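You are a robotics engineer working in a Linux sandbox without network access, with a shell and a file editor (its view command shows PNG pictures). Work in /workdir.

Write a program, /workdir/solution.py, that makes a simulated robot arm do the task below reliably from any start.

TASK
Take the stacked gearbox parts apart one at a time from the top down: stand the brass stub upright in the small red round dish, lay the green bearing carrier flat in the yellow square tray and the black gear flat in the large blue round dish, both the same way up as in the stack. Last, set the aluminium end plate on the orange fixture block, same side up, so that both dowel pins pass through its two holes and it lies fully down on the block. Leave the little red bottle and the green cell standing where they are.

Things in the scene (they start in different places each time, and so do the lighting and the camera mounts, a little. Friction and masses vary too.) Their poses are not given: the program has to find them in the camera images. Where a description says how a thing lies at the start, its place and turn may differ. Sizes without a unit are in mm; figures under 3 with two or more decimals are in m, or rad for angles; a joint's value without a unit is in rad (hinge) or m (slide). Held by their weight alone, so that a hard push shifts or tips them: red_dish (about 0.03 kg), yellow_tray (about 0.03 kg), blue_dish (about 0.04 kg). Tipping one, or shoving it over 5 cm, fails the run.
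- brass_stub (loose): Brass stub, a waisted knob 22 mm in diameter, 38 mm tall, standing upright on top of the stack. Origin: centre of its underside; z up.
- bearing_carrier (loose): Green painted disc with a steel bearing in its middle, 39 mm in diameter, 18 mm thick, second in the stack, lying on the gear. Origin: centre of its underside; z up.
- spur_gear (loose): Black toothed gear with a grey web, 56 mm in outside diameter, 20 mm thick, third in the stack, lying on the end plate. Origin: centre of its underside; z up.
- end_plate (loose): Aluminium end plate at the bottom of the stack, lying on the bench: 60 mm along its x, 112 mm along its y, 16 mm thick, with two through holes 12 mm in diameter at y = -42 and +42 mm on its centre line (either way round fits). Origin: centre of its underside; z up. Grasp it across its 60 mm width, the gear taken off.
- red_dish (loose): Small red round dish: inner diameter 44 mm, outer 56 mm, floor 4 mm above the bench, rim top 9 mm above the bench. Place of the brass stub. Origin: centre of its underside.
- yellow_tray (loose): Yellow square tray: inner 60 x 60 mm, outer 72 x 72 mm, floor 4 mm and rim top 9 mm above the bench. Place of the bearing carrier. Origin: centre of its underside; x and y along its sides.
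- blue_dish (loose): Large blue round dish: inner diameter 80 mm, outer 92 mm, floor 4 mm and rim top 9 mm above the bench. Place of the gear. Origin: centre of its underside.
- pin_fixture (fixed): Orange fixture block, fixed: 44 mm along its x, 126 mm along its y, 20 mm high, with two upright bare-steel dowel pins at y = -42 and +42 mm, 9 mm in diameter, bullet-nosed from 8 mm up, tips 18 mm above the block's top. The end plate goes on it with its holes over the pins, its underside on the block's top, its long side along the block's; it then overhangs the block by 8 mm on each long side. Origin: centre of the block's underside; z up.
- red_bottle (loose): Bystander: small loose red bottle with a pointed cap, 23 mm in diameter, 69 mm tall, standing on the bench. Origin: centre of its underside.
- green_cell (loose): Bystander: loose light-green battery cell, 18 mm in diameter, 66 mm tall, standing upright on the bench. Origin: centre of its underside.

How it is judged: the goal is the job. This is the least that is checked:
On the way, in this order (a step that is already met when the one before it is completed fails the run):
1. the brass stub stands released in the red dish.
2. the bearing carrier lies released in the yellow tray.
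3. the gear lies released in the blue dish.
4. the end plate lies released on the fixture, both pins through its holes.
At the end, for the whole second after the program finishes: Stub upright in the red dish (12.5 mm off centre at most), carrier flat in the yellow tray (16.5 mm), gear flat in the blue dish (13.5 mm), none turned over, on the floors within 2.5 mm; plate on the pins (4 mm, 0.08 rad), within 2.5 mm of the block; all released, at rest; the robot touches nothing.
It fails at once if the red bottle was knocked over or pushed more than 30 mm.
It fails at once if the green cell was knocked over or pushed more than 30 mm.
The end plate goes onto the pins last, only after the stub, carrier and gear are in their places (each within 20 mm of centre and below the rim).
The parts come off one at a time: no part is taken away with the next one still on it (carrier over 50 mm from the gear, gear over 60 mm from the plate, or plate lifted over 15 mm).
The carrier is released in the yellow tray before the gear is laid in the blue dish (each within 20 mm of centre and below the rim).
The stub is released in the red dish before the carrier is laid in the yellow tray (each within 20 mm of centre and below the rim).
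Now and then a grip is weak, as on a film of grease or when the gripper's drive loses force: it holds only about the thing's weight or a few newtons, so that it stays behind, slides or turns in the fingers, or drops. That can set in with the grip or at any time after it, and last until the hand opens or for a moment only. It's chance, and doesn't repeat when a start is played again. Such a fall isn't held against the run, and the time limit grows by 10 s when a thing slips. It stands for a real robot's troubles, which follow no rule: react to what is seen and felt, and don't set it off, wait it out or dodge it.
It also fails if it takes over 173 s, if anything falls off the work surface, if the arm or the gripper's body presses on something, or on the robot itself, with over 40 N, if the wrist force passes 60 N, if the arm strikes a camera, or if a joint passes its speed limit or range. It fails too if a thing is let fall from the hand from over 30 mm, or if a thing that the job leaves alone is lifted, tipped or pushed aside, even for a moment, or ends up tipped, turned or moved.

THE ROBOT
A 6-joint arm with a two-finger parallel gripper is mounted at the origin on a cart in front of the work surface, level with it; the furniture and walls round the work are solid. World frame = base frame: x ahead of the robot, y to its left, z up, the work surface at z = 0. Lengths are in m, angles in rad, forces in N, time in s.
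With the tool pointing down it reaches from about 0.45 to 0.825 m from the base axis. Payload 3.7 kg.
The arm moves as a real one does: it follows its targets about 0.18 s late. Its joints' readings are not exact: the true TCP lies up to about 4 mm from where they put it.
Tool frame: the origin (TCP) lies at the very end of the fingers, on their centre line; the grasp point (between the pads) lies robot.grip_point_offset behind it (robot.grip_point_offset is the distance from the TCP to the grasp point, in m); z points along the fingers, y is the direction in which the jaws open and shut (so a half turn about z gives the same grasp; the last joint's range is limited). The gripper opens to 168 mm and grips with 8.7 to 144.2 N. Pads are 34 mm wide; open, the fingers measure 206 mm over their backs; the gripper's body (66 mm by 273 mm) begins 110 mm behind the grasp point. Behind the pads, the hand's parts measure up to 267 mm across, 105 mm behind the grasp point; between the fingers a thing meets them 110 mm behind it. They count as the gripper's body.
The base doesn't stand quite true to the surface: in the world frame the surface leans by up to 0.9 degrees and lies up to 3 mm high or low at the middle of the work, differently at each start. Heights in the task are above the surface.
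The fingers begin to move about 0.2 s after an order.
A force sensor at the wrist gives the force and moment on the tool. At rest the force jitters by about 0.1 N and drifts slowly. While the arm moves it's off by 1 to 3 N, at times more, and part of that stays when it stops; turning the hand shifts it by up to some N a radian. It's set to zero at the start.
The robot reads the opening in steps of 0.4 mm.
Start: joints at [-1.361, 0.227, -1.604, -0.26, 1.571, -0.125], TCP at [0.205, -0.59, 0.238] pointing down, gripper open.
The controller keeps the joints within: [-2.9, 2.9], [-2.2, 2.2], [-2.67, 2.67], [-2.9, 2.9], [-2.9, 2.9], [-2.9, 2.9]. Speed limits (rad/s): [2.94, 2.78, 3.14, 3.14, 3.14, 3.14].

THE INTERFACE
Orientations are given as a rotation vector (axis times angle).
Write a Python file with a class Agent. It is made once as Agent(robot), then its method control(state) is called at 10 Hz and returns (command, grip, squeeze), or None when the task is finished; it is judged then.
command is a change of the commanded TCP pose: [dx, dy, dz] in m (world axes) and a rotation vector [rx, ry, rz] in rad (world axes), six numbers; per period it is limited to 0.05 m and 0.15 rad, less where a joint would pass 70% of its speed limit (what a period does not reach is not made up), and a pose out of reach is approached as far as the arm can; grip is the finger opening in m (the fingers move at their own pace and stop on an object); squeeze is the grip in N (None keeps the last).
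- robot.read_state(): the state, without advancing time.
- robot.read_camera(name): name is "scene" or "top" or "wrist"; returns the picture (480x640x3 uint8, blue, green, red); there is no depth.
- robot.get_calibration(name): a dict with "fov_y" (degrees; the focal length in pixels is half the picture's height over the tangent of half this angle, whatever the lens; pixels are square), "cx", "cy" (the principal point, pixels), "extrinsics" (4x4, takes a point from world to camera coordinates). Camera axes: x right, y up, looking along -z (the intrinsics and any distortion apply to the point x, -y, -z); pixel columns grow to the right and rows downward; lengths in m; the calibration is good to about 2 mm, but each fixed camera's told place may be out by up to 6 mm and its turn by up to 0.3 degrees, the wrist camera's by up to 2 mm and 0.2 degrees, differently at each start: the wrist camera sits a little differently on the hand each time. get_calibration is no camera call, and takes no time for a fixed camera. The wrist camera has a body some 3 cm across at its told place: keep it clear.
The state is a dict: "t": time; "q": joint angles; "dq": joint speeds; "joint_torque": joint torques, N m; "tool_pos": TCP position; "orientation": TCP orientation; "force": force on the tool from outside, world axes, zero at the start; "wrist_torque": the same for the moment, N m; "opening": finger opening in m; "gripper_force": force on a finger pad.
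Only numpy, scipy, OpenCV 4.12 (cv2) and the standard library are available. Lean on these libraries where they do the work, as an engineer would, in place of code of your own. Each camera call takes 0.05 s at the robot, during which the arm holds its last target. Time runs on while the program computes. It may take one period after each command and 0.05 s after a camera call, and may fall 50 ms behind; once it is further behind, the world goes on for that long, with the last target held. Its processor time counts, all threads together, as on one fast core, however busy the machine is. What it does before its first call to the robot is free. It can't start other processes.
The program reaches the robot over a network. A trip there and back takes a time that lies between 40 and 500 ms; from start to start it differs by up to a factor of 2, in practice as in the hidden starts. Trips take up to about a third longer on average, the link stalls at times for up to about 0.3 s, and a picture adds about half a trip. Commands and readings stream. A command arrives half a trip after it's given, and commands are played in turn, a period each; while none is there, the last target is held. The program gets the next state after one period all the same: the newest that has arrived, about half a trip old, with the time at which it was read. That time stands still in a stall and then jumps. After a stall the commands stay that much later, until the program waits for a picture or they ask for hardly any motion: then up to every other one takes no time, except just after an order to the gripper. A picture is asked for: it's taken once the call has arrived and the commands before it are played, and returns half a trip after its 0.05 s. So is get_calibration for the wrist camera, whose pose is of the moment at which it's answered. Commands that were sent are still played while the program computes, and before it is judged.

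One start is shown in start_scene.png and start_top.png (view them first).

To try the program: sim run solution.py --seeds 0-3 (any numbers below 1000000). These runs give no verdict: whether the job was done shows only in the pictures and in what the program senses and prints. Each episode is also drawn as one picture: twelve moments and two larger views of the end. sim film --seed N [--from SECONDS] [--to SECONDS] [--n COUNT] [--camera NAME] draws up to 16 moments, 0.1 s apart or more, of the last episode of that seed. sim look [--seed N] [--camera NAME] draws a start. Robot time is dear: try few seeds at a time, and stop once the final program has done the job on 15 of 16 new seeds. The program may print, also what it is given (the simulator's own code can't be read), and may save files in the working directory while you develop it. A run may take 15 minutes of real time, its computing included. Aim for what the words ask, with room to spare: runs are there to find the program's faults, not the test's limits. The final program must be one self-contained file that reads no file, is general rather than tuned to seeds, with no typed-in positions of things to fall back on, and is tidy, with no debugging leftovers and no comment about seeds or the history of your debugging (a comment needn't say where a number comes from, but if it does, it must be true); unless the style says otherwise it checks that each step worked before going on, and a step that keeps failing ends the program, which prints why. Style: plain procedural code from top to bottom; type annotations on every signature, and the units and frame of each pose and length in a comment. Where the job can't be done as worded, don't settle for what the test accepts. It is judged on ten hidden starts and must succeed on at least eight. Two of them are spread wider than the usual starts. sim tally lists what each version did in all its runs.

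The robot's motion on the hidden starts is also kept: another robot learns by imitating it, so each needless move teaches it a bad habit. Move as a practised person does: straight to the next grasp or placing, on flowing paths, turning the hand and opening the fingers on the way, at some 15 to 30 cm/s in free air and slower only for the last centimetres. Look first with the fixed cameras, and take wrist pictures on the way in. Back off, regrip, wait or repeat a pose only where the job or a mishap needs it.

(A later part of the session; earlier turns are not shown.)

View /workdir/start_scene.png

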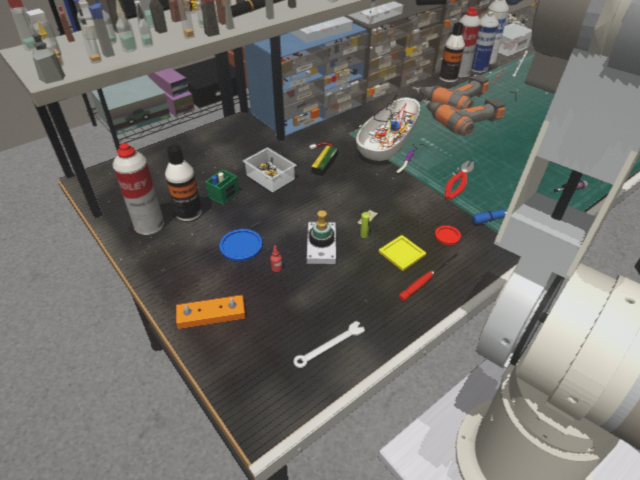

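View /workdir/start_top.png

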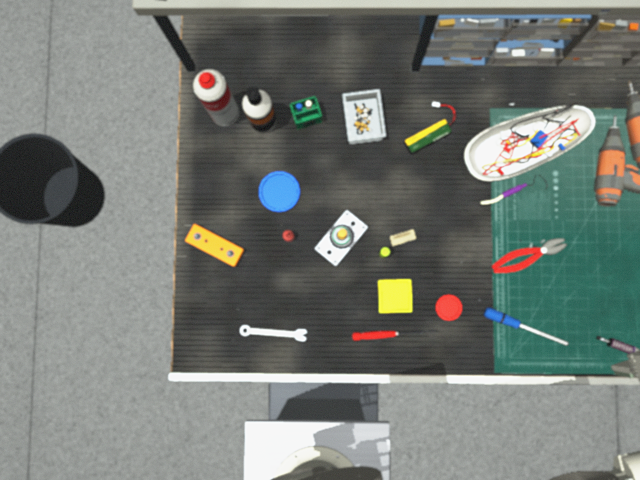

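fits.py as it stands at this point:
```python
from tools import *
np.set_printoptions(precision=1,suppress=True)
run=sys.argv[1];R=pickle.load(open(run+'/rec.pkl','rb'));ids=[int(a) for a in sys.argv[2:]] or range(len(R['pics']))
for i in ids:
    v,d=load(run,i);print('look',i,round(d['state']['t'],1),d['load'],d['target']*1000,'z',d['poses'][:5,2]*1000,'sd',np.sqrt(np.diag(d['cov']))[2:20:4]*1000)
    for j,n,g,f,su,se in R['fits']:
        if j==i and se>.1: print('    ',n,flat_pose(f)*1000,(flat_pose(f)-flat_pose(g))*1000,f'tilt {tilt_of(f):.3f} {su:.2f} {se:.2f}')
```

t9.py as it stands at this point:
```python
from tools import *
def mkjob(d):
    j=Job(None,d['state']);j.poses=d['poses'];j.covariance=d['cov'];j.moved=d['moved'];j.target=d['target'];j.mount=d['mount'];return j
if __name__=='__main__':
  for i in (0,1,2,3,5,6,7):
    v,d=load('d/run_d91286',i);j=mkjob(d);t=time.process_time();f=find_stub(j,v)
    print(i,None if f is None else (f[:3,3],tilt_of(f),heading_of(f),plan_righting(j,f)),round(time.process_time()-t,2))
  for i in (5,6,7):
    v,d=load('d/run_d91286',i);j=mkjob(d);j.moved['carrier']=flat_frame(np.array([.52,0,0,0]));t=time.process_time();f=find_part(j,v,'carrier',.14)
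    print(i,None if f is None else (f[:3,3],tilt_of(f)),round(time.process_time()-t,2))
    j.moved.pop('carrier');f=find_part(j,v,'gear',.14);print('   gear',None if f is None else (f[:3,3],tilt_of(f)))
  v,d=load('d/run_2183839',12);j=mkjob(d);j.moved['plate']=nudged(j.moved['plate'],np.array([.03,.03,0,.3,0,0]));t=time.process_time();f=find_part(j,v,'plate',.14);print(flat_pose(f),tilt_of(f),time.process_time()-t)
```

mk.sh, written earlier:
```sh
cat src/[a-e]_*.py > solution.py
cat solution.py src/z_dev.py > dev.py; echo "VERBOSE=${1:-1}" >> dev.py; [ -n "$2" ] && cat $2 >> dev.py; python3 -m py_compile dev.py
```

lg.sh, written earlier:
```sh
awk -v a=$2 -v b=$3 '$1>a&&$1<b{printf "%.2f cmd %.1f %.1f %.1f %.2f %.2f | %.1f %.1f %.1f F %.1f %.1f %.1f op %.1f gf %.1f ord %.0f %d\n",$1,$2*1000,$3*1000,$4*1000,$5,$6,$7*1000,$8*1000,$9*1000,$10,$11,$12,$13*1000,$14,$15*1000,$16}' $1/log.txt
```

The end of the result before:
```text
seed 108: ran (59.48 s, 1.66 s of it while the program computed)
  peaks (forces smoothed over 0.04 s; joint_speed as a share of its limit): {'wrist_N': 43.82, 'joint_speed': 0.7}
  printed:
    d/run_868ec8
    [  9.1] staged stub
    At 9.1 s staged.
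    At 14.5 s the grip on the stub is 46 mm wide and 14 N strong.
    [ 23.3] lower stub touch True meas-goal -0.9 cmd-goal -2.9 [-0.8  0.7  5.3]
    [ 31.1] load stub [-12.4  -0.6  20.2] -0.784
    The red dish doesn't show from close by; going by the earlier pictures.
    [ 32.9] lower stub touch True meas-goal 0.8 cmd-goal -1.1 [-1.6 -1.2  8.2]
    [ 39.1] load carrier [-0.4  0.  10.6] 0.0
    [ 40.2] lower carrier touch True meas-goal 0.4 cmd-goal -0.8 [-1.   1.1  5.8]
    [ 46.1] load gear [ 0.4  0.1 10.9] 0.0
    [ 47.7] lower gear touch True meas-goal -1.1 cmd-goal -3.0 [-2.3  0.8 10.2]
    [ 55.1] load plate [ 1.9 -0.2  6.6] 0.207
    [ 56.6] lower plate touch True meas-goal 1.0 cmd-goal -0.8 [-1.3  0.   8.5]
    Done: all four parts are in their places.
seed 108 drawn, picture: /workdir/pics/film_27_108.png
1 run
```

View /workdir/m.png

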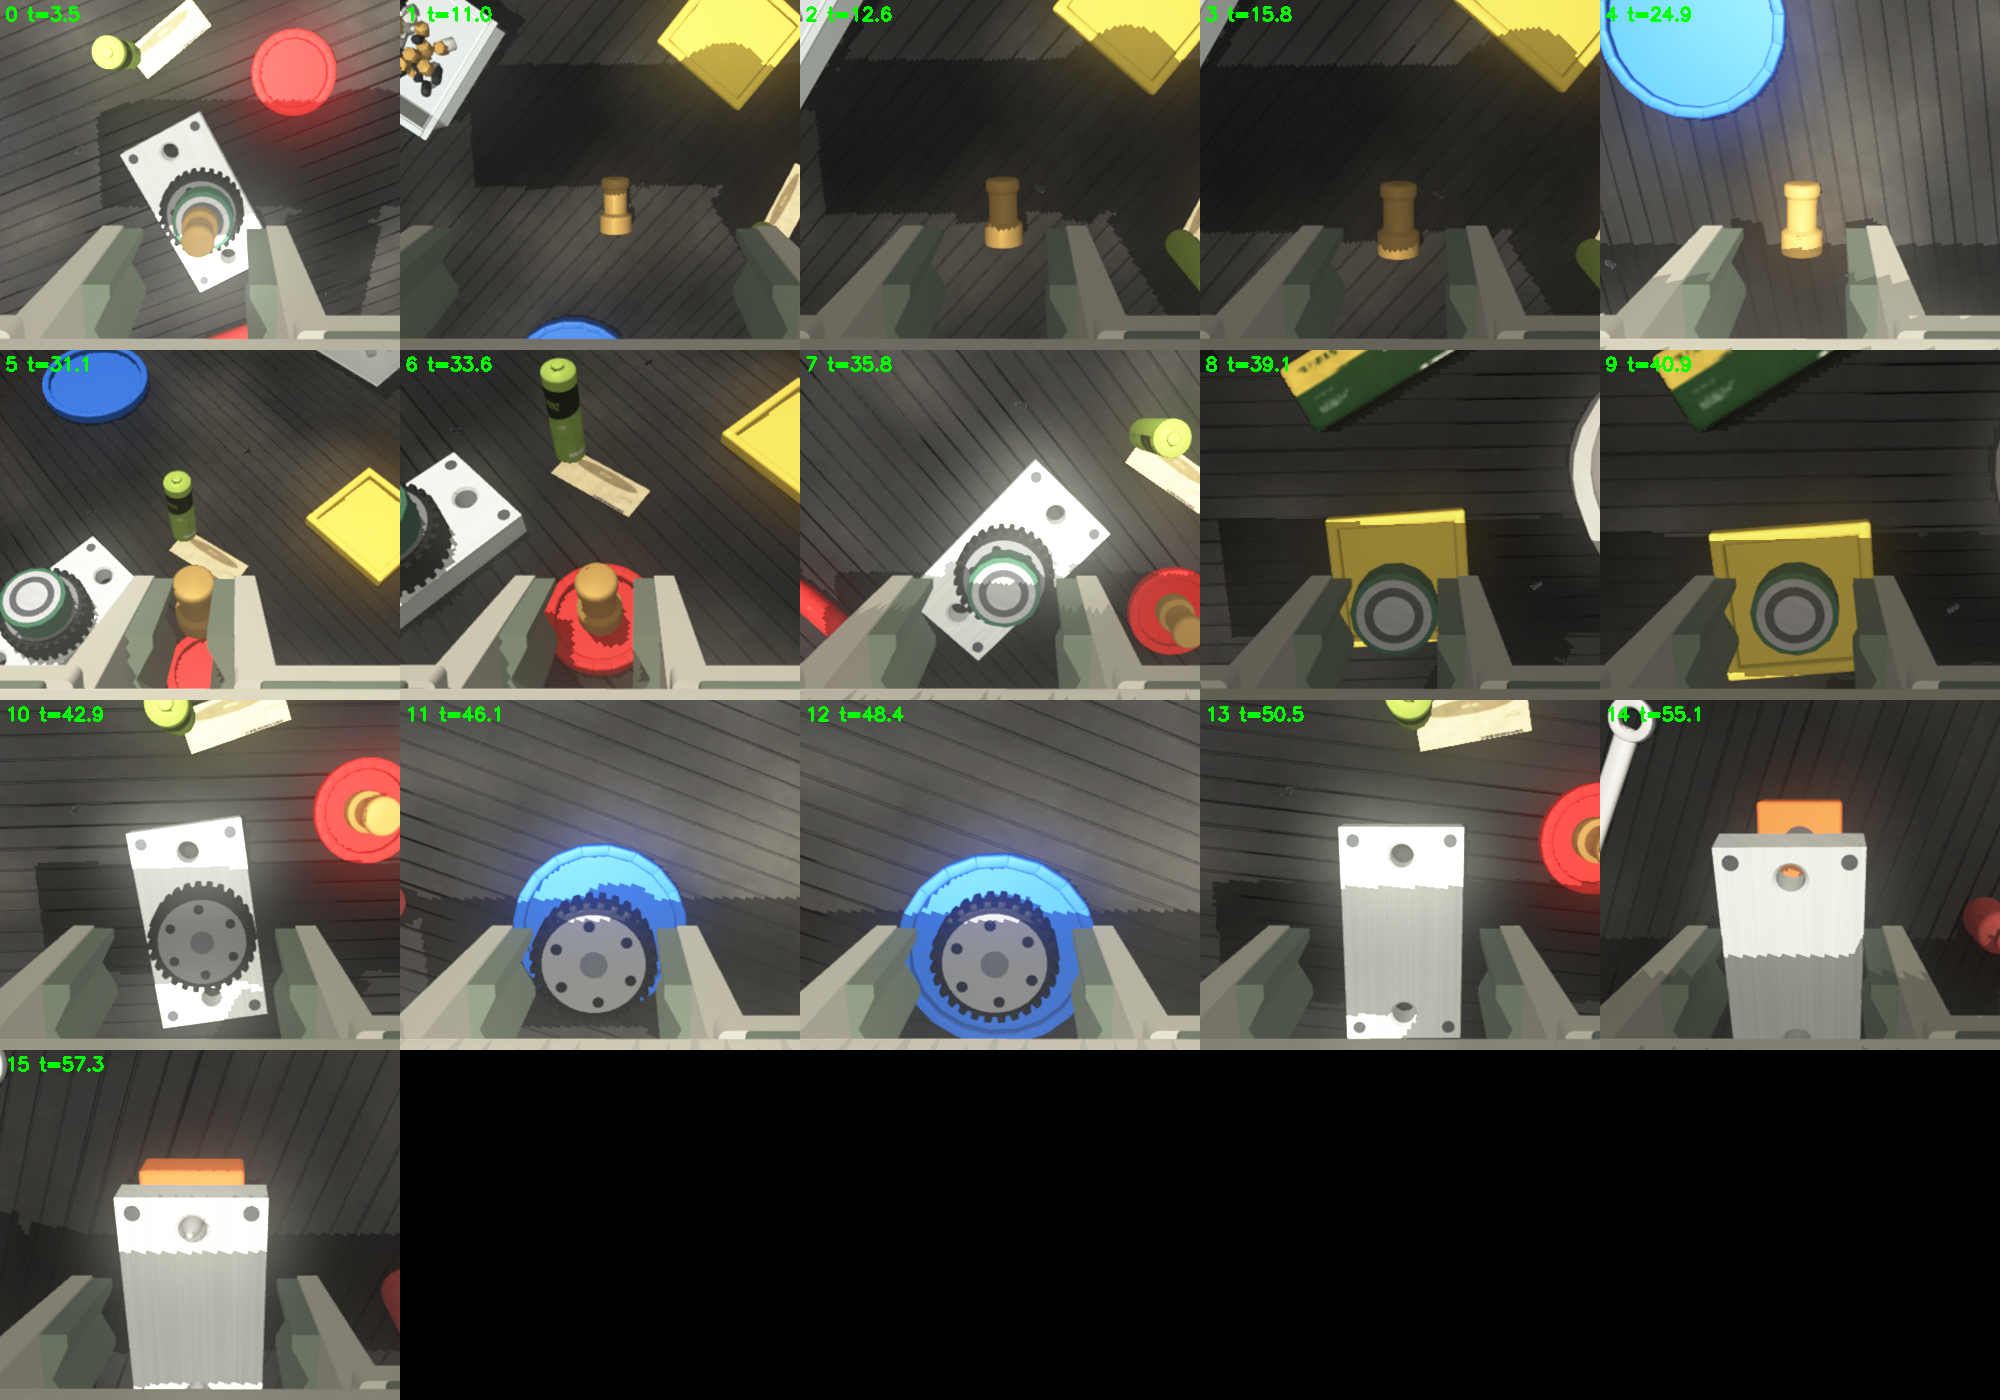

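```bash
cd /workdir; sh lg.sh d/run_868ec8 12.4 15; sh lg.sh d/run_868ec8 16 18.2 | tail -8; python3 fits.py d/run_868ec8 0 1 2 3 4| grep look; python3 - <<'E'
from t9 import *
for i in (1,2,3,4):
    v,d=load('d/run_868ec8',i);j=mkjob(d);f=find_stub(j,v);print(f[:3,3],heading_of(f),bench_height(j,f[:3,3]),d['poses'][:,2])
L=np.loadtxt('d/run_868ec8/log.txt');k=np.linalg.norm(L[:,9:12],axis=1);print([(t,round(f)) for t,f in zip(L[:,0],k) if f>20])
E
```

```text
12.84 cmd 647.0 -102.7 67.6 -0.84 0.00 | 647.1 -102.8 75.9 F 0.1 0.0 -0.1 op 46.0 gf 0.0 ord 46 12
12.86 cmd 646.9 -102.5 58.6 -0.84 0.00 | 647.1 -102.8 75.8 F -0.0 -0.0 -0.0 op 46.0 gf 0.0 ord 46 12
13.03 cmd 646.9 -102.5 46.6 -0.84 0.00 | 647.3 -102.9 75.2 F 0.4 -0.6 -0.1 op 46.0 gf 0.0 ord 46 12
13.14 cmd 646.9 -102.5 34.3 -0.84 0.00 | 646.9 -102.8 73.1 F 0.4 -0.6 -0.4 op 46.0 gf 0.0 ord 46 12
13.24 cmd 646.9 -102.5 23.7 -0.84 0.00 | 647.2 -102.8 70.3 F -0.2 -0.6 0.3 op 46.0 gf 0.0 ord 46 12
13.33 cmd 646.9 -102.5 14.9 -0.84 0.00 | 647.2 -102.8 64.7 F 0.2 -0.6 0.8 op 46.0 gf 0.0 ord 46 12
13.44 cmd 646.9 -102.5 7.9 -0.84 0.00 | 646.8 -102.7 53.9 F -0.4 -0.4 1.2 op 46.0 gf 0.0 ord 46 12
13.53 cmd 646.9 -102.5 3.0 -0.84 0.00 | 646.4 -102.6 43.6 F 0.4 -1.0 -0.0 op 46.0 gf 0.0 ord 46 12
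13.63 cmd 646.9 -102.5 2.3 -0.84 0.00 | 645.8 -102.3 30.5 F 0.3 -0.1 -0.6 op 46.0 gf 0.0 ord 46 12
13.73 cmd 646.9 -102.5 2.3 -0.84 0.00 | 645.7 -102.1 20.4 F -0.0 -0.8 -2.1 op 46.0 gf 0.0 ord 0 12
13.82 cmd 646.9 -102.5 2.3 -0.84 0.00 | 646.0 -102.0 13.2 F -0.4 0.3 -0.8 op 46.0 gf 0.0 ord 0 12
13.93 cmd 646.9 -102.5 2.3 -0.84 0.00 | 646.1 -102.0 6.5 F 0.1 -0.4 -0.7 op 46.0 gf 0.0 ord 0 12
14.03 cmd 646.9 -102.5 2.3 -0.84 0.00 | 646.0 -101.9 3.0 F -0.1 -0.7 -0.5 op 46.0 gf 0.0 ord 0 12
14.14 cmd 646.9 -102.5 2.3 -0.84 0.00 | 646.2 -101.9 2.3 F -27.1 2.8 28.3 op 46.0 gf 14.3 ord 36 12
14.23 cmd 646.9 -102.5 2.3 -0.84 0.00 | 646.9 -101.5 2.5 F 0.1 -1.1 0.2 op 38.5 gf 0.0 ord 36 12
14.31 cmd 646.9 -102.5 2.3 -0.84 0.00 | 646.8 -101.5 2.2 F 0.0 -0.8 0.1 op 27.7 gf 0.1 ord 36 12
14.43 cmd 646.9 -102.5 2.3 -0.84 0.00 | 646.9 -101.5 2.1 F -2.6 1.3 7.3 op 20.9 gf 14.9 ord 36 12
14.53 cmd 646.9 -102.5 5.1 -0.84 0.00 | 646.9 -101.5 2.1 F -2.6 1.4 7.1 op 20.9 gf 14.9 ord 36 12
14.63 cmd 646.9 -102.5 15.1 -0.84 0.00 | 646.5 -103.3 2.1 F -19.2 -7.0 24.3 op 28.4 gf 12.2 ord 36 12
14.72 cmd 646.9 -102.5 31.2 -0.84 0.00 | 646.2 -104.5 2.2 F -29.7 -4.5 33.2 op 33.3 gf 17.0 ord 46 12
14.83 cmd 646.9 -102.5 45.6 -0.84 0.00 | 646.3 -104.5 2.3 F -8.1 -7.6 15.8 op 34.0 gf 8.0 ord 46 12
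14.93 cmd 646.9 -102.5 52.7 -0.84 0.00 | 646.2 -102.8 2.5 F 0.7 0.4 -1.3 op 35.9 gf 0.0 ord 46 12
17.37 cmd 647.5 -101.9 5.1 -0.84 0.00 | 647.5 -101.5 4.5 F -0.2 -0.1 0.9 op 21.3 gf 12.6 ord 0 12
17.51 cmd 647.4 -101.9 14.1 -0.83 0.00 | 647.6 -101.5 4.4 F -0.9 -0.0 5.0 op 21.3 gf 12.6 ord 0 12
17.63 cmd 647.0 -101.8 25.9 -0.79 0.00 | 647.6 -101.5 4.4 F -1.2 0.1 6.0 op 21.3 gf 12.6 ord 0 12
17.73 cmd 646.2 -101.8 33.2 -0.72 0.00 | 647.6 -101.5 4.4 F 0.7 -0.9 2.8 op 21.3 gf 12.6 ord 0 12
17.82 cmd 645.0 -101.7 35.0 -0.62 0.00 | 646.2 -101.1 5.3 F -0.0 -0.1 -1.6 op 21.3 gf 12.6 ord 0 12
17.92 cmd 643.8 -101.7 35.0 -0.51 0.00 | 645.5 -100.9 11.5 F -0.4 -0.3 -1.6 op 21.3 gf 12.6 ord 0 12
18.03 cmd 642.5 -101.6 35.0 -0.40 0.00 | 646.2 -101.1 24.5 F 0.6 0.9 1.1 op 21.3 gf 12.6 ord 0 12
18.12 cmd 641.3 -101.5 35.0 -0.29 0.00 | 647.3 -101.4 33.3 F -0.2 0.1 1.1 op 21.3 gf 12.6 ord 0 12
look 0 3.5 None [ 450.  -173.3  138.5 -367.7    0. ] z [0.  0.  0.  0.  0.1] sd [4.3 4.6 4.7 4.2 4.7]
look 1 11.0 None [ 656.5 -105.6  139.8 -832.2  -31.5] z [-1.4 -1.3 -1.  -1.1 -1.3] sd [1.3 1.7 2.8 2.8 3.3]
look 2 12.6 None [ 647.4 -103.3   76.6 -837.8    0. ] z [-1.4 -1.4 -1.3 -1.2 -1.2] sd [1.3 1.5 2.  2.7 3.3]
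look 3 15.8 None [ 646.9 -102.5   52.1 -837.8    0. ] z [-1.9 -1.8 -1.9 -2.3 -2.3] sd [1.2 1.4 1.5 2.6 3.2]
look 4 24.9 None [ 622.  -100.1   54.7 1410.1    0. ] z [-1.9 -1.8 -1.9 -2.3 -2.3] sd [1.2 1.4 1.5 2.6 3.2]
[ 0.6368 -0.0915  0.0095] -0.8377580409572787 -0.0010391025038377758 [-0.0014 -0.0013 -0.001  -0.0011 -0.0013 -0.0012 -0.0012]
[ 0.6363 -0.0909  0.0093] -0.8377580409572787 -0.0011986943830871054 [-0.0014 -0.0014 -0.0013 -0.0012 -0.0012 -0.0012 -0.0013]
[ 0.6368 -0.09    0.0083] -0.8377580409572787 -0.002194316487300635 [-0.0019 -0.0018 -0.0019 -0.0023 -0.0023 -0.0025 -0.0025]
[ 0.6184 -0.1131  0.0083] 1.361356816555577 -0.0021552073182857603 [-0.0019 -0.0018 -0.0019 -0.0023 -0.0023 -0.0025 -0.0025]
[(np.float64(14.1417), 39), (np.float64(14.6333), 32), (np.float64(14.7167), 45), (np.float64(48.0), 22)]
```

```bash
cd /workdir && cat src/e_job.py
```

```bash
cd /workdir && cat src/d_motion.py; cat ed.py mk.sh
```

```text


# ---------------------------------------------------------------- the job

PLACES = {"stub": "red dish", "carrier": "tray", "gear": "blue dish", "plate": "fixture"}
# m: the fingertips' height above the part's underside. It keeps them clear of the rims and bench.
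TIP_HEIGHTS = {"stub": 0.016, "carrier": 0.010, "gear": 0.010, "plate": 0.005}
# m: how far off the middle of its place a part may be and still count as well placed.
TOLERANCES = {"stub": 0.010, "carrier": 0.0105, "gear": 0.011, "plate": 0.003}
SQUEEZE = 12.0  # N: ample for these weights; the arm is stiff, so a part must slide if it lands hard
RIGHTING_PITCH = np.pi / 4  # rad: a fallen stub is taken at this pitch and stood up at the opposite
ATTEMPTS = 6


def seat_pose(job: Job, part: str) -> Array:
    """The pose (m and rad, world) that a part has in its place."""
    return flat_pose(frame_for(job, PLACES[part])) + [0, 0, BLOCK_TOP if part == "plate" else DISH_FLOOR, 0]


def is_seated(job: Job, part: str, frame: Array) -> bool:
    """Whether a part at `frame` (m, world) is properly in its place. On a rim, or caught on a pin's
    nose, it would be off the middle, tilted or higher."""
    offset = flat_pose(frame) - seat_pose(job, part)
    if part == "plate" and (abs(nearest_turn(offset[3], 0.0)) > 0.04 or tilt_of(frame) > 0.08):
        return False
    return bool(np.linalg.norm(offset[:2]) < TOLERANCES[part] and offset[2] < 0.006 and tilt_of(frame) < 0.25)


def neighbours(job: Job, part: str, place: Array) -> Array:
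    """Points (m, world) on the things that the fingers must avoid round a part at `place` (m, world).
    The plate overhangs the fixture, so on it the fixture is out of their way."""
    on_fixture = part == "plate" and np.linalg.norm(place[:2] - seat_pose(job, part)[:2]) < 0.035
    return obstacles(job, (part, "fixture") if on_fixture else (part,))


def finger_gaps(tops: Array, hand: Array, opening: float) -> Array:
    """The sideways gaps (m) between the points `tops` (m, world) and the fingers, at a hand pose (m
    and rad, world) and that opening (m). Pitched fingers lean over the taller points."""
    lean = np.clip(tops[:, 2] - hand[2] + 0.01, 0, None) * np.tan(hand[4])  # m, along the yaw
    heading = np.array([np.cos(hand[3]), np.sin(hand[3])])
    offsets = tops[:, :2] - hand[:2]
    offsets -= np.clip(offsets @ heading, np.minimum(lean, 0), np.maximum(lean, 0))[:, None] * heading
    return gap_to((FINGER_WIDTH, opening + 2 * FINGER_THICKNESS), hand[3], offsets)


def finger_room(tops: Array, hand: Array, opening: float) -> float:
    """The least of finger_gaps (m) among the points (m, world) that reach up to the fingers, at a
    hand pose (m and rad, world) and that opening (m)."""
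    lowest = hand[2] - FINGER_WIDTH / 2 * abs(np.sin(hand[4]))
    return float(finger_gaps(tops[tops[:, 2] > lowest - 0.0025], hand, opening).min(initial=0.1))


def awkwardness(tops: Array, before: Array, hand: Array, opening: float) -> float:
    """The cost of a hand pose (m and rad, world) reached from `before`: turning the wrist, little
    room round the fingers at that opening (m), and the wide gripper body reaching beyond the work."""
    twist, room = twist_of(hand), finger_room(tops, hand, opening)
    turning = 0.7 * abs(twist - twist_of(before)) + 0.3 * abs(hand[3] - before[3])  # rad
    return (turning + 0.2 * twist ** 2 + 20 * max(abs(twist) - 2.2, 0)
            + 60 * max(body_reach(hand) - 0.79, 0) + 40 * max(0.022 - room, 0) + 600 * np.clip(0.008 - room, 0, 0.02))


def hand_over(point: Array, yaw: float, pitch: float, in_tool: Array) -> Array:
    """The hand pose (m and rad, world) of that yaw and pitch (rad) which has `point` (m, world) at
    `in_tool` (m, tool frame)."""
    hand = np.array([*point[:3], yaw, pitch])
    hand[:3] -= hand_rotation(hand).apply(in_tool)
    return hand


def yaw_choices(job: Job, point: Array, axis: float | None) -> Array:
    """The hand's possible yaws (rad) at `point` (m, world): along `axis` (rad) if there is one."""
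    bearing = np.arctan2(point[1], point[0])
    if axis is not None:
        return nearest_turn(axis, bearing) + np.array([-np.pi, 0.0, np.pi])
    return bearing + twist_of(job.target) + np.arange(-15, 16) * np.pi / 24


def plan_release(job: Job, part: str, grasp: Array, in_tool: Array, pitch: float = 0.0) -> tuple[float, Array]:
    """The cost and hand pose (m and rad, world) for setting down, at that pitch (rad), a part that
    was taken at the hand pose `grasp` and has its origin at `in_tool` (m, tool frame)."""
    tops, seat = obstacles(job, (part, PLACES[part])), seat_pose(job, part)
    if part == "stub" and pitch != 0:  # the wrist can lean far only to the arm's sides
        yaws = np.arctan2(seat[1], seat[0]) + np.outer([-1, 1], np.pi / 2 + np.linspace(-0.4, 0.4, 5)).ravel()
    else:
        yaws = yaw_choices(job, seat, seat[3] if part == "plate" else None)
    hands = [hand_over(seat, yaw, pitch, in_tool) for yaw in yaws]
    costs = [awkwardness(tops, grasp, hand, SHAPES[part].size[-1] + 0.006) for hand in hands]
    return min(costs), hands[np.argmin(costs)]


def span_of(part: str, frame: Array, yaw: float) -> float:
    """The width (m) between the jaws of a part at `frame` (m, world), for a hand of that yaw (rad)."""
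    lengthwise = abs(nearest_turn(yaw - flat_pose(frame)[3], 0.0)) > np.pi / 4
    return SHAPES[part].size[0 if lengthwise else -1]


def clutter_cost(job: Job, hand: Array, opening: float) -> float:
    """The cost of having other things near the fingers at a hand pose (m and rad, world) and that
    opening (m)."""
    gaps = gap_to((FINGER_WIDTH, opening + 2 * FINGER_THICKNESS), hand[3], job.clutter - hand[:2])
    return min(1.0 * np.sum(gaps < 0.01), 30.0)


def plan_grasp(job: Job, part: str, frame: Array) -> Array:
    """The hand pose (m and rad, world) for grasping a part at `frame` (m, world). The plate is taken
    off its middle if a finger would otherwise lack room, here or at the fixture, and by its ends if
    it has fallen against something."""
    tops, fallen = neighbours(job, part, frame[:3, 3]), part in job.moved
    point, tips = frame[:3, 3], TIP_HEIGHTS[part]
    highest = transform(frame, np.array([0, 0, SHAPES[part].height]))[2] - 0.003  # m, world: of the tips
    if part == "plate":
        axis = flat_pose(frame)[3]
        options = list(product(yaw_choices(job, point, axis), np.arange(-6, 7) * 0.005))
        options += list(product(yaw_choices(job, point, axis + np.pi / 2), [-0.01, 0.0, 0.01] * fallen))
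    elif is_lying(frame):
        point, tips, highest = transform(frame, np.array([0, 0, 0.016])), -0.006, highest + 0.003
        options = list(product(yaw_choices(job, point, heading_of(frame)), [0.0]))
    else:
        options = list(product(yaw_choices(job, point, None), [0.0]))
    costs, hands = [], []
    for yaw, ahead in options:  # rad, and m from the pads' middle to the part's along the tool's x
        span, in_tool = span_of(part, frame, yaw), np.array([ahead, 0.0, tips])
        pitch, roll = np.arcsin(Rotation.from_euler("z", -yaw).apply(frame[:3, 2])[:2]) * (not is_lying(frame))
        pitch = np.clip(pitch, -0.5, 0.5) if part == "plate" and abs(pitch) > 0.08 else 0.0
        hand = hand_over(point, yaw, pitch, in_tool)
        cost = awkwardness(tops, job.target, hand, span + 0.012) + 15 * abs(roll) + 60 * abs(ahead) + 10 * ahead
        if fallen:
            cost += clutter_cost(job, hand, span + 0.012)
        if span > SHAPES[part].size[-1]:
            cost += 20
        elif part == "plate":
            cost += plan_release(job, part, hand, in_tool)[0]
        beneath = tops[finger_gaps(tops, hand, span + 0.006) < 0, 2].max(initial=-1.0)  # m, world
        raised = max(beneath + 0.003 - hand[2], 0.0)  # m: to keep off what the part lies against
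        if hand[2] + raised < highest:
            hands.append(hand + [0, 0, raised, 0, 0])
            costs.append(cost + 1500 * raised)
    if not hands:
        raise Failure(f"there is no room for the fingers round the {part}")
    return hands[np.argmin(costs)]


def is_lying(frame: Array) -> bool:
    """Whether a part at `frame` (m, world) is on its side."""
    return tilt_of(frame) > 1.2


def heading_of(frame: Array) -> float:
    """The direction (rad, world) from foot to knob of a stub that lies at `frame` (m, world)."""
    return float(np.arctan2(frame[1, 2], frame[0, 2]))


def plan_righting(job: Job, frame: Array) -> Array | None:
    """The pitched hand pose (m and rad, world) for taking a stub that lies at `frame` (m, world) by
    its knob; None if it doesn't lie on the open bench and across the arm's direction."""
    knob = transform(frame, np.array([0, 0, 0.0345]))
    bearing = np.arctan2(knob[1], knob[0])
    yaw = nearest_turn(heading_of(frame), bearing)
    side = np.sign(np.cos(yaw - heading_of(frame)))
    hand = hand_over(knob, yaw, side * RIGHTING_PITCH, np.array([side * 0.012, 0.0, -0.005]))
    roomy = finger_room(obstacles(job, ("stub",)), hand, 0.036) > 0.01
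    return hand if roomy and abs(twist_of(hand)) > np.pi / 2 - 0.45 and 0.45 < np.hypot(*knob[:2]) < 0.68 else None


def opening_for(job: Job, part: str, hand: Array, wish: float) -> float:
    """The opening (m) round a part at a hand pose (m and rad, world): `wish` (m) free on either
    side, or less where a neighbour is close."""
    room = finger_room(neighbours(job, part, hand[:3]), hand, job.span)
    return job.span + 2 * float(np.clip(0.4 * room, 0.002, wish))


def update_scene(job: Job, view: View) -> bool:
    """Corrects the map by a picture taken with an empty hand; returns whether that found the plate
    on the bench near by."""
    near = np.linalg.norm(frame_for(job, "plate")[:2, 3] - job.target[:2]) < 0.09
    found = near and "plate" not in job.moved and update_map(job, view, "plate", True)
    update_surroundings(job, view, "plate")
    return found


def locate(job: Job, view: View, part: str) -> Array:
    """The frame (m, world) of a part that the hand hovers over."""
    if update_scene(job, view) and part == "plate":
        return frame_for(job, part)
    if part in STACK_LEVELS and part not in job.moved:
        fit = fit_edges(view, EDGES[part], frame_for(job, part), 0.012, 0.0005)
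        if fit.support > 0.7 and fit.seen > 0.3:
            return fit.frame
    frame = find_part(job, view, part, 0.04)
    if frame is None:
        raise Lost(f"the {part} isn't where it was")
    return frame


def grip(job: Job, part: str, frame: Array) -> Steps:
    """Closes the fingers on a part at `frame` (m, world), and checks the width and force."""
    ordered = job.state["t"]
    middle = transform(frame, np.array([0, 0, SHAPES[part].height / 2]))  # m, world
    job.opening, job.squeeze = 0.0, SQUEEZE + 200 * np.linalg.norm(middle[:2] - job.target[:2])
    loosen(job, "plate", 0.001, 0.01)  # closing may nudge the stack
    closed = 0  # periods for which the fingers have been at the part's width or past it
    while job.state["gripper_force"] < 0.8 * job.squeeze and closed < 5 and job.state["t"] < ordered + 3:
        yield from hold(job, 1)
        closed += job.state["opening"] < job.span + 0.001
    if abs(job.state["opening"] - job.span) > 0.0045 or job.state["gripper_force"] < 0.8 * job.squeeze:
        message = (f"the grip on the {part} is {job.state['opening'] * 1000:.0f} mm wide"
                   f" and {job.state['gripper_force']:.0f} N strong")
        job.opening = opening_for(job, part, job.target, 0.007)
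        yield from hold(job, 4)
        raise Mishap(message)
    held = np.linalg.inv(tool_frame(job)) @ frame
    job.load = part
    turn = np.pi / 2 if job.span > SHAPES[part].size[-1] else 0.0  # rad: the jaws square the part up
    job.load_frame = held if is_lying(frame) else frame_of(held[:3, 3], Rotation.from_euler("ZX", [turn, np.pi]))
    job.load_frame[1, 3] = 0.0  # the jaws have centred it


def pick(job: Job, part: str) -> Steps:
    """Goes to a part, looks at it on the way in, and grips it."""
    frame = frame_for(job, part)
    grasp = plan_grasp(job, part, frame)
    job.span = span_of(part, frame, grasp[3])
    rise = SHAPES[part].height - TIP_HEIGHTS[part]  # m: the part's top above the fingertips
    first_look = job.covariance[0, 0] > 0.004 ** 2
    hover = grasp * [1, 1, 1, 1, 0] + [0, 0, rise + (0.045 if first_look else 0.030), 0, 0]
    wish = 0.012 if part == "stub" else 0.008  # m free on either side
    yield from travel(job, hover, opening_for(job, part, grasp, wish))

    view = yield from look(job)
    frame = locate(job, view, part)
    grasp = plan_righting(job, frame) if is_lying(frame) else None
    grasp = plan_grasp(job, part, frame) if grasp is None else grasp
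    if part != "plate" or part in job.moved:
        job.moved[part] = frame
    job.span = span_of(part, frame, grasp[3])
    opening = opening_for(job, part, grasp, wish)
    if np.linalg.norm((grasp - job.target)[:2]) > 0.025 or np.abs(grasp - job.target)[3:].max() > 0.3:
        yield from travel(job, grasp + [0, 0, rise + 0.025, 0, 0], opening)
        yield from hold(job, 2)
    job.opening = opening
    if (yield from lower(job, grasp, rise + 0.008, False)):
        raise Lost(f"the fingers met something on the way to the {part}")
    yield from grip(job, part, frame)


def measure_load(job: Job, view: View) -> None:
    """Finds how the part sits in the fingers, and hides it in the view."""
    tool, edges = tool_frame(job), EDGES[job.load]
    guess = tool @ job.load_frame
    fit = fit_edges(view, edges, guess, 0.008, 0.01 if job.load == "plate" else 0.0005)
    if job.load == "plate" and (fit.support < 0.6 or abs(fit.frame[2, 3] - guess[2, 3]) > 0.003):
        # It has slid or turned about the jaws' axis.
        turned = [tool @ frame_of(np.array([0, 0, slide]), Rotation.from_euler("y", turn)) @ job.load_frame
                  for slide, turn in product((0.0, 0.006), np.arange(-8, 9) * 0.06)]
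        fit = refit(view, edges, best_start(view, edges, turned, 0.012), 0.05)
    if fit.support > 0.55 and fit.seen > 0.15:
        job.load_frame = np.linalg.inv(tool) @ fit.frame
    hide(view, transform(tool @ job.load_frame, corners(SHAPES[job.load])), 3)


def levelling_pitch(job: Job) -> float:
    """The hand's pitch (rad) at which the load is upright; 0 if it nearly is so anyway."""
    pitch = float(np.arctan2(-job.load_frame[0, 2], -job.load_frame[2, 2]))
    return float(np.clip(pitch, -0.85, 0.85)) if abs(pitch) > 0.06 else 0.0


def set_down(job: Job, release: Array, level_above: float) -> Steps:
    """Lowers the load at a hand pose (m and rad, world), in line from `level_above` (m) over it,
    until it touches, and opens the fingers."""
    part = job.load
    yield from lower(job, release, level_above, True)
    job.moved[part] = frame_of(release[:3], hand_rotation(release)) @ job.load_frame
    job.load, job.opening = None, opening_for(job, part, release, 0.007)


def place(job: Job, part: str) -> Steps:
    """Carries the part to its place, looks on the way in, sets it down, and checks the result."""
    hover = plan_release(job, part, job.target, job.load_frame[:3, 3], levelling_pitch(job))[1]
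    hover[2] += 0.036
    if part == "plate":  # a little short, so that the block's end shows beyond the plate's
        hover[:2] -= 0.004 * np.array([np.cos(hover[3]), np.sin(hover[3])])
    yield from travel(job, hover, 0.0)
    view = yield from look(job, 4 if part == "plate" else 3)
    measure_load(job, view)
    loosen(job, PLACES[part], 0.002, 0.0)  # this picture shows the load too, so it counts most
    if not update_map(job, view, PLACES[part], True):
        print(f"The {PLACES[part]} doesn't show from close by; going by the earlier pictures.")
    update_surroundings(job, view, PLACES[part])

    seat, yaw = seat_pose(job, part), job.target[3]
    if part == "plate":
        yaw += nearest_turn(seat[3] - flat_pose(tool_frame(job) @ job.load_frame)[3], 0.0)
    release = hand_over(seat, yaw, levelling_pitch(job), job.load_frame[:3, 3])
    yield from set_down(job, release, 0.024 if part == "plate" else 0.012)

    view = yield from look(job, 4)
    fit = fit_edges(view, EDGES[part], flat_frame(flat_pose(job.moved[part])), 0.006, 0.004)
    if fit.support < 0.6 or not is_seated(job, part, fit.frame):
        raise Lost(f"the {part} isn't seen to lie properly on the {PLACES[part]}")
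    job.moved[part] = fit.frame


def lay_aside(job: Job) -> Steps:
    """Lays the load, which can't be placed as it is held, on a free part of the bench, with the jaws
    along the arm's direction. From there it can be taken the right way."""
    tops = obstacles(job, (job.load,))
    taken = np.vstack([tops[:, :2], job.clutter])  # m, world
    hang = transform(job.load_frame, corners(SHAPES[job.load]))[:, 2].max()  # m below the fingertips
    lean = np.round(job.load_frame[0, 2]) * RIGHTING_PITCH  # rad: the pitch of the next grasp
    costs, hands = [], []
    for radius, bearing in product(np.arange(0.49, 0.64, 0.02), np.arange(-0.4, 0.41, 0.04)):
        spot = radius * np.array([np.cos(bearing), np.sin(bearing)])
        free = min(np.linalg.norm(taken - spot, axis=1).min(), 0.08)  # m
        for side in (1, -1):
            hand = np.array([*spot, bench_height(job, spot) + hang, bearing + side * np.pi / 2, 0.0])
            room = min(finger_room(tops, hand + [0, 0, 0, 0, lean], job.span + 0.014), 0.03)
            hands.append(hand)
            costs.append(3 * np.linalg.norm(spot - job.target[:2]) + 0.1 * abs(hand[3] - job.target[3])
                         - 100 * (free + room))
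    release = hands[np.argmin(costs)]
    yield from travel(job, release + [0, 0, 0.03, 0, 0], 0.0)
    yield from hold(job, 2)
    yield from set_down(job, release, 0.012)
    yield from hold(job, 4)


def search(job: Job, part: str) -> Steps:
    """Rises over where a part went astray, with the fingers out of the way, and finds it."""
    place_lost = frame_for(job, part)[:2, 3]
    for height, reach in ((0.14, 0.14), (0.30, 0.22)):  # m above the bench, m to search
        yaw = np.arctan2(place_lost[1], place_lost[0]) + twist_of(job.target)
        yield from travel(job, np.array([*place_lost, bench_height(job, place_lost) + height, yaw, 0.0]), 0.126)
        view = yield from look(job)
        update_scene(job, view)
        frame = find_part(job, view, part, reach)
        if frame is not None:
            job.moved[part] = frame
            return
    raise Failure(f"the {part} isn't to be seen, or lies on its edge or upside down")


def move_part(job: Job, part: str) -> Steps:
    """Brings one part to its place, starting again after a mishap."""
    for _ in range(ATTEMPTS):
        try:
            yield from pick(job, part)
            if abs(job.load_frame[2, 2]) < 0.4 or job.span > SHAPES[part].size[-1]:  # on its side or by its ends
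                yield from lay_aside(job)
                continue
            yield from place(job, part)
            return
        except Mishap as mishap:
            print(f"At {job.state['t']:.1f} s {mishap}.")
            lost = isinstance(mishap, Lost)
        if lost:
            yield from search(job, part)
            if is_seated(job, part, frame_for(job, part)):
                return
    raise Failure(f"the {part} isn't in its place after {ATTEMPTS} attempts")


def run(job: Job) -> Steps:
    """The whole job."""
    try:
        survey(job)
        for part in PLACES:
            yield from move_part(job, part)
        clear = max(seat_pose(job, "plate")[2] + 0.07 - job.target[2], 0.0)  # m still to rise
        yield from travel(job, job.target + [0, 0, clear, 0, 0], job.opening)
        print("Done: all four parts are in their places.")
    except Failure as failure:
        print(f"Stopped: {failure}.")


class Agent:
    """Plays the job's steps, one command a period."""

    def __init__(self, robot: Any) -> None:
        self.job = Job(robot, {})
        self.steps = run(self.job)

    def control(self, state: dict[str, Any]) -> Command | None:
        self.job.state = state
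        return next(self.steps, None)
```

```text


# ---------------------------------------------------------------- moving

PERIOD = 0.1  # s
CRUISE_SPEED = 0.28  # m/s
LIFT_SPEED = 0.20  # m/s
TURN_SPEED = 1.1  # rad/s
SIDE_MARGIN = 0.016  # m: kept beside things on the way
TOP_MARGIN = 0.012  # m: kept above them
LEAST_HEIGHT = 0.030  # m above the bench: clears the hand tools that lie about
BODY_SIZE = np.array([0.066, 0.273])  # m, along the tool's x and y
ARM_REACH = 0.825  # m from the base axis: tall clutter may stand beyond it
OVERHANG_HEIGHT = 0.11  # m, world: the least TCP height on the way while the body is out there
CONTACT_FORCE = 4.0  # N


def step_to(job: Job, hand: Array) -> Command:
    """The command that takes the target to a hand pose (m and rad, world) in one period."""
    turn = (hand_rotation(hand) * hand_rotation(job.target).inv()).as_rotvec()
    step = np.concatenate([hand[:3] - job.target[:3], turn])
    job.target = hand.copy()
    return step, job.opening, job.squeeze


def hold(job: Job, periods: int) -> Steps:
    """Stays where it is."""
    for _ in range(periods):
        yield step_to(job, job.target)


def progress(duration: float, ease: int = 4) -> Array:
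    """The share of a move done after each period: as much as `duration` (s) at full speed, with a
    smooth start and stop of `ease` periods each."""
    whole, rest = divmod(max(duration / PERIOD, 1.0), 1)
    speeds = np.convolve(np.append(np.ones(int(whole)), rest), np.hanning(ease + 2)[1:-1])
    return np.cumsum(speeds) / speeds.sum()


def delayed(shares: Array, delay: int, length: int) -> Array:
    """`shares` begun `delay` periods late and continued to `length` periods."""
    return np.concatenate([np.zeros(delay), shares, np.ones(length)])[:length]


def load_is_gone(job: Job) -> bool:
    """Whether the fingers have closed past the width of the part that they should hold."""
    return job.load is not None and job.state["opening"] < job.span - 0.005


def follow(job: Job, path: Array) -> Steps:
    """Plays a path of hand poses (m and rad, world), one a period; brakes if the load is lost."""
    for hand in path:
        step = hand - job.target
        yield step_to(job, hand)
        if load_is_gone(job):
            lost_at = job.state["tool_pos"]
            step[2] = max(step[2], lost_at[2] - hand[2], 0.0)  # the shut fingers mustn't come down on it
            for share in (0.7, 0.4, 0.15):
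                yield step_to(job, job.target + share * step)
            lose_load(job, lost_at)


def lose_load(job: Job, lost_at: Array) -> None:
    """Notes that the load left the hand with the TCP at `lost_at` (m, world)."""
    part, job.load = job.load, None
    job.opening = job.span + 0.004
    if np.linalg.norm(lost_at[:2] - frame_for(job, part)[:2, 3]) < 0.05:
        raise Mishap(f"the {part} stayed behind")
    job.moved[part] = flat_frame(np.array([*lost_at[:2], bench_height(job, lost_at),
                                           flat_pose(tool_frame(job))[3]]))
    raise Lost(f"the {part} fell from the fingers")


def twist_of(hand: Array) -> float:
    """A hand pose's yaw (rad) from the direction in which the arm points: the last joint's turn."""
    return hand[3] - np.arctan2(hand[1], hand[0])


def body_reach(hand: Array) -> float:
    """How far (m) from the base axis the gripper's body reaches at a hand pose (m and rad, world)."""
    return np.linalg.norm(hand[:2]) + np.abs([np.cos(twist_of(hand)), np.sin(twist_of(hand))]) @ BODY_SIZE / 2


def safe_heights(job: Job, route: Array, opening: float) -> Array:
    """The least TCP height (m, world) at each hand pose (m and rad, world) of a route, with that
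    opening (m)."""
    yaws, pitches = route[:, None, 3], route[:, None, 4]
    travelled = np.linalg.norm(route[:, :2] - route[0, :2], axis=1)
    floor = bench_height(job, route[len(route) // 2]) + np.minimum(LEAST_HEIGHT, 0.01 + travelled)
    if np.abs(pitches).max() > 0.3:  # a pitched hand sweeps wide, so it passes over everything
        floor += SHAPES["bottle"].height - 0.01
    floor = np.where([body_reach(hand) > ARM_REACH for hand in route], np.maximum(floor, OVERHANG_HEIGHT), floor)

    def heights_for(size: tuple[float, ...], ahead: float, points: Array, tops: Array) -> Array:
        """The TCP heights (m, world) at which a body of that size (m), `ahead` (m) along the tool's
        x and with those corner points (m, tool frame), clears `tops` (m, world)."""
        middles = route[:, None, :2] + ahead * np.stack([np.cos(yaws), np.sin(yaws)], axis=-1)
        near = gap_to(size, yaws, tops[:, :2] - middles) < SIDE_MARGIN
        below = np.max(points[:, 0] * np.sin(pitches) + points[:, 2] * np.cos(pitches), axis=1)
        return np.maximum(np.where(near, tops[:, 2] + TOP_MARGIN, -1).max(axis=1), floor) + below

    others = obstacles(job, (job.load,))
    fingers = (FINGER_WIDTH, opening + 2 * FINGER_THICKNESS)
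    tips = np.array([[-0.5, 0, 0], [0.5, 0, 0]]) * FINGER_WIDTH
    if job.load is None:
        return heights_for(fingers, 0.0, tips, others)
    # The fingers rise clear of where the load was before they move aside, in case it stays behind.
    left_behind = obstacles(job, tuple(set(SHAPES) - {job.load})) - [0, 0, TOP_MARGIN - 0.004]
    load = transform(job.load_frame, corners(SHAPES[job.load]))
    size = tuple(np.ptp(load, axis=0)[:len(SHAPES[job.load].size)])
    return np.maximum(heights_for(fingers, 0.0, tips, np.vstack([others, left_behind])),
                      heights_for(size, load[:, 0].mean(), load, others))


def bowed_route(start: Array, goal: Array, bow: float, shares: Array) -> Array:
    """Hand poses (m and rad, world) at those shares of the way, bowed `bow` (m) to one side."""
    route = start + shares[:, None] * (goal - start)
    side = (goal - start)[[1, 0]] * [1, -1]
    route[:, :2] += bow * np.sin(np.pi * shares)[:, None] * side / (np.linalg.norm(side) + 1e-9)
    return route


def choose_bow(job: Job, goal: Array, opening: float) -> tuple[float, float]:
    """The bow and length (m) of a short, low route within reach to a hand pose (m and rad, world)."""
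    ends = np.linalg.norm([job.target[:2], goal[:2]], axis=1)  # m from the base axis
    options = []
    for bow in np.linalg.norm(goal[:2] - job.target[:2]) * np.array([0, 1, -1, 2, -2, 3, -3]) / 12:
        route = bowed_route(job.target, goal, bow, np.linspace(0, 1, 25))
        radii = np.linalg.norm(route[:, :2], axis=1)
        overreach = max(min(0.46, *ends) - radii.min(), radii.max() - max(0.68, *ends), 0.0)
        length = np.linalg.norm(np.diff(route[:, :2], axis=0), axis=1).sum()
        climb = max(safe_heights(job, route, opening).max(), job.target[2], goal[2])
        options.append((length + 1.5 * climb + 20 * overreach, bow, length))
    return min(options)[1:]


def travel(job: Job, goal: Array, opening: float) -> Steps:
    """Goes to a hand pose (m and rad, world), or as far above it as its neighbours need, in one
    arc: rising, crossing and sinking overlap as far as is safe. Sets the opening (m) on the way."""
    start = job.target.copy()
    widest = job.span if job.load else max(opening, min(job.opening, 0.126))
    bow, length = choose_bow(job, goal, widest)
    crossing = progress(max(length / CRUISE_SPEED, np.abs(goal - start)[3:].max() / TURN_SPEED), 5)
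    grid = np.linspace(0, 1, 60)
    needed = safe_heights(job, bowed_route(start, goal, bow, grid), widest)
    end = max(goal[2], needed[-1])
    peak = max(needed.max(), start[2], end)
    rising = progress((peak - start[2]) / LIFT_SPEED)
    sinking = progress(max((peak - end) / LIFT_SPEED, min((peak - end) / 0.06, PERIOD * len(crossing) / 2)))

    def timed(wait: int, linger: int) -> tuple[Array, Array]:
        """Shares of the way and heights (m, world), crossing after `wait` periods and ending the
        descent `linger` periods after the crossing."""
        count = max(wait + len(crossing) + linger, len(rising), len(sinking))
        heights = (start[2] + (peak - start[2]) * delayed(rising, 0, count)
                   - (peak - end) * delayed(sinking, count - len(sinking), count))
        return delayed(crossing, wait, count), heights

    for wait, linger in sorted(product(range(len(rising) + 1), range(len(sinking) + 1)), key=sum):
        shares, heights = timed(wait, linger)
        aside = shares * (length + 0.06 * np.abs(goal - start)[3:].sum())  # m that a finger has moved
        clear = heights >= np.interp(shares, grid, needed) - 0.003
        if np.all(clear | (aside < 0.0015)):
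            break
    path = bowed_route(start, goal, bow, shares)
    path[:, 2] = heights
    yield from follow(job, path[:np.argmax(clear)])
    job.opening = opening
    yield from follow(job, path[np.argmax(clear):])


def lower(job: Job, goal: Array, level_above: float, until_contact: bool) -> Steps:
    """Goes down to a hand pose (m and rad, world), in line with it from `level_above` (m) over it.
    With `until_contact` it creeps the last millimetres, and a little past the goal, until it
    touches. Returns whether it touched anything."""
    start, rest_force = job.target.copy(), job.state["force"][2]
    shift = max(np.linalg.norm((goal - start)[:2]) / 0.08, np.abs(goal - start)[3:].max() / 0.6)  # s
    floor, creep_from = goal[2] + (np.array([-0.003, 0.003]) if until_contact else np.zeros(2))  # m, world
    braking = 0.11 if until_contact else 0.15  # m/s^2
    speed, waited = 0.0, 0  # m/s downward, and periods spent at the floor
    for share in delayed(progress(shift, 3), 0, 100):
        height, reported = job.target[2], job.state["tool_pos"][2]
        waited += share > 0.999 and height < floor + 1e-6
        if waited and (not until_contact or reported < floor + 0.0012 or waited > 6):
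            break
        lowest = floor if share > 0.9 else min(height, goal[2] + level_above)
        if until_contact:  # the readings come late, so the target mustn't run far ahead of them
            lowest = max(lowest, min(height, goal[2], reported - 0.002))
        way = max(height - max(lowest, creep_from), 0.0)  # m left to brake in
        speed = min(speed + 0.03, 0.15, 0.008 + np.sqrt(2 * braking * way), (height - lowest) / PERIOD)
        hand = start + share * (goal - start)
        hand[2] = height - speed * PERIOD
        yield from follow(job, hand[None])
        slow = job.state["tool_pos"][2] < goal[2] + 0.006
        if job.state["force"][2] - rest_force > CONTACT_FORCE * (1 if slow else 2):
            return True
    return False


def look(job: Job, settle: int = 3) -> Steps:
    """Lets the arm come to rest and returns the wrist camera's view."""
    yield from follow(job, np.tile(job.target, (settle, 1)))
    image = job.robot.read_camera("wrist")
    job.state = job.robot.read_state()
    tool = tool_frame(job)
    if load_is_gone(job):
        lose_load(job, tool[:3, 3])
    missed = hand_pose(tool) - job.target
    missed[3] = nearest_turn(missed[3], 0.0, 2 * np.pi)
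    if np.linalg.norm(missed[:3]) > 0.003 or abs(missed[3]) > 0.02:  # commands were cut short
        job.target += missed
    else:  # a sideways lag fades, but the arm keeps an offset in height
        job.target[2] += missed[2]
    view = make_view(image, job.calibration, tool @ job.mount)
    view.hidden[HAND_ROW:] = 1
    for side in (1, -1):
        faces = side * (job.state["opening"] / 2 + np.array([0.0, FINGER_THICKNESS]))
        hide(view, transform(tool, np.array(list(product((-0.016, 0.016), faces, (0.0, -0.11))))))
    return view
def sub(f,a,b):
    f='src/'+f;s=open(f).read();assert s.count(a)==1,(s.count(a),a);open(f,'w').write(s.replace(a,b))
def between(f,a,b,new):
    f='src/'+f;s=open(f).read();i=s.index(a);j=s.index(b,i) if b else len(s);open(f,'w').write(s[:i]+new+s[j:])
cat src/[a-e]_*.py > solution.py
cat solution.py src/z_dev.py > dev.py; echo "VERBOSE=${1:-1}" >> dev.py; [ -n "$2" ] && cat $2 >> dev.py; python3 -m py_compile dev.py
```

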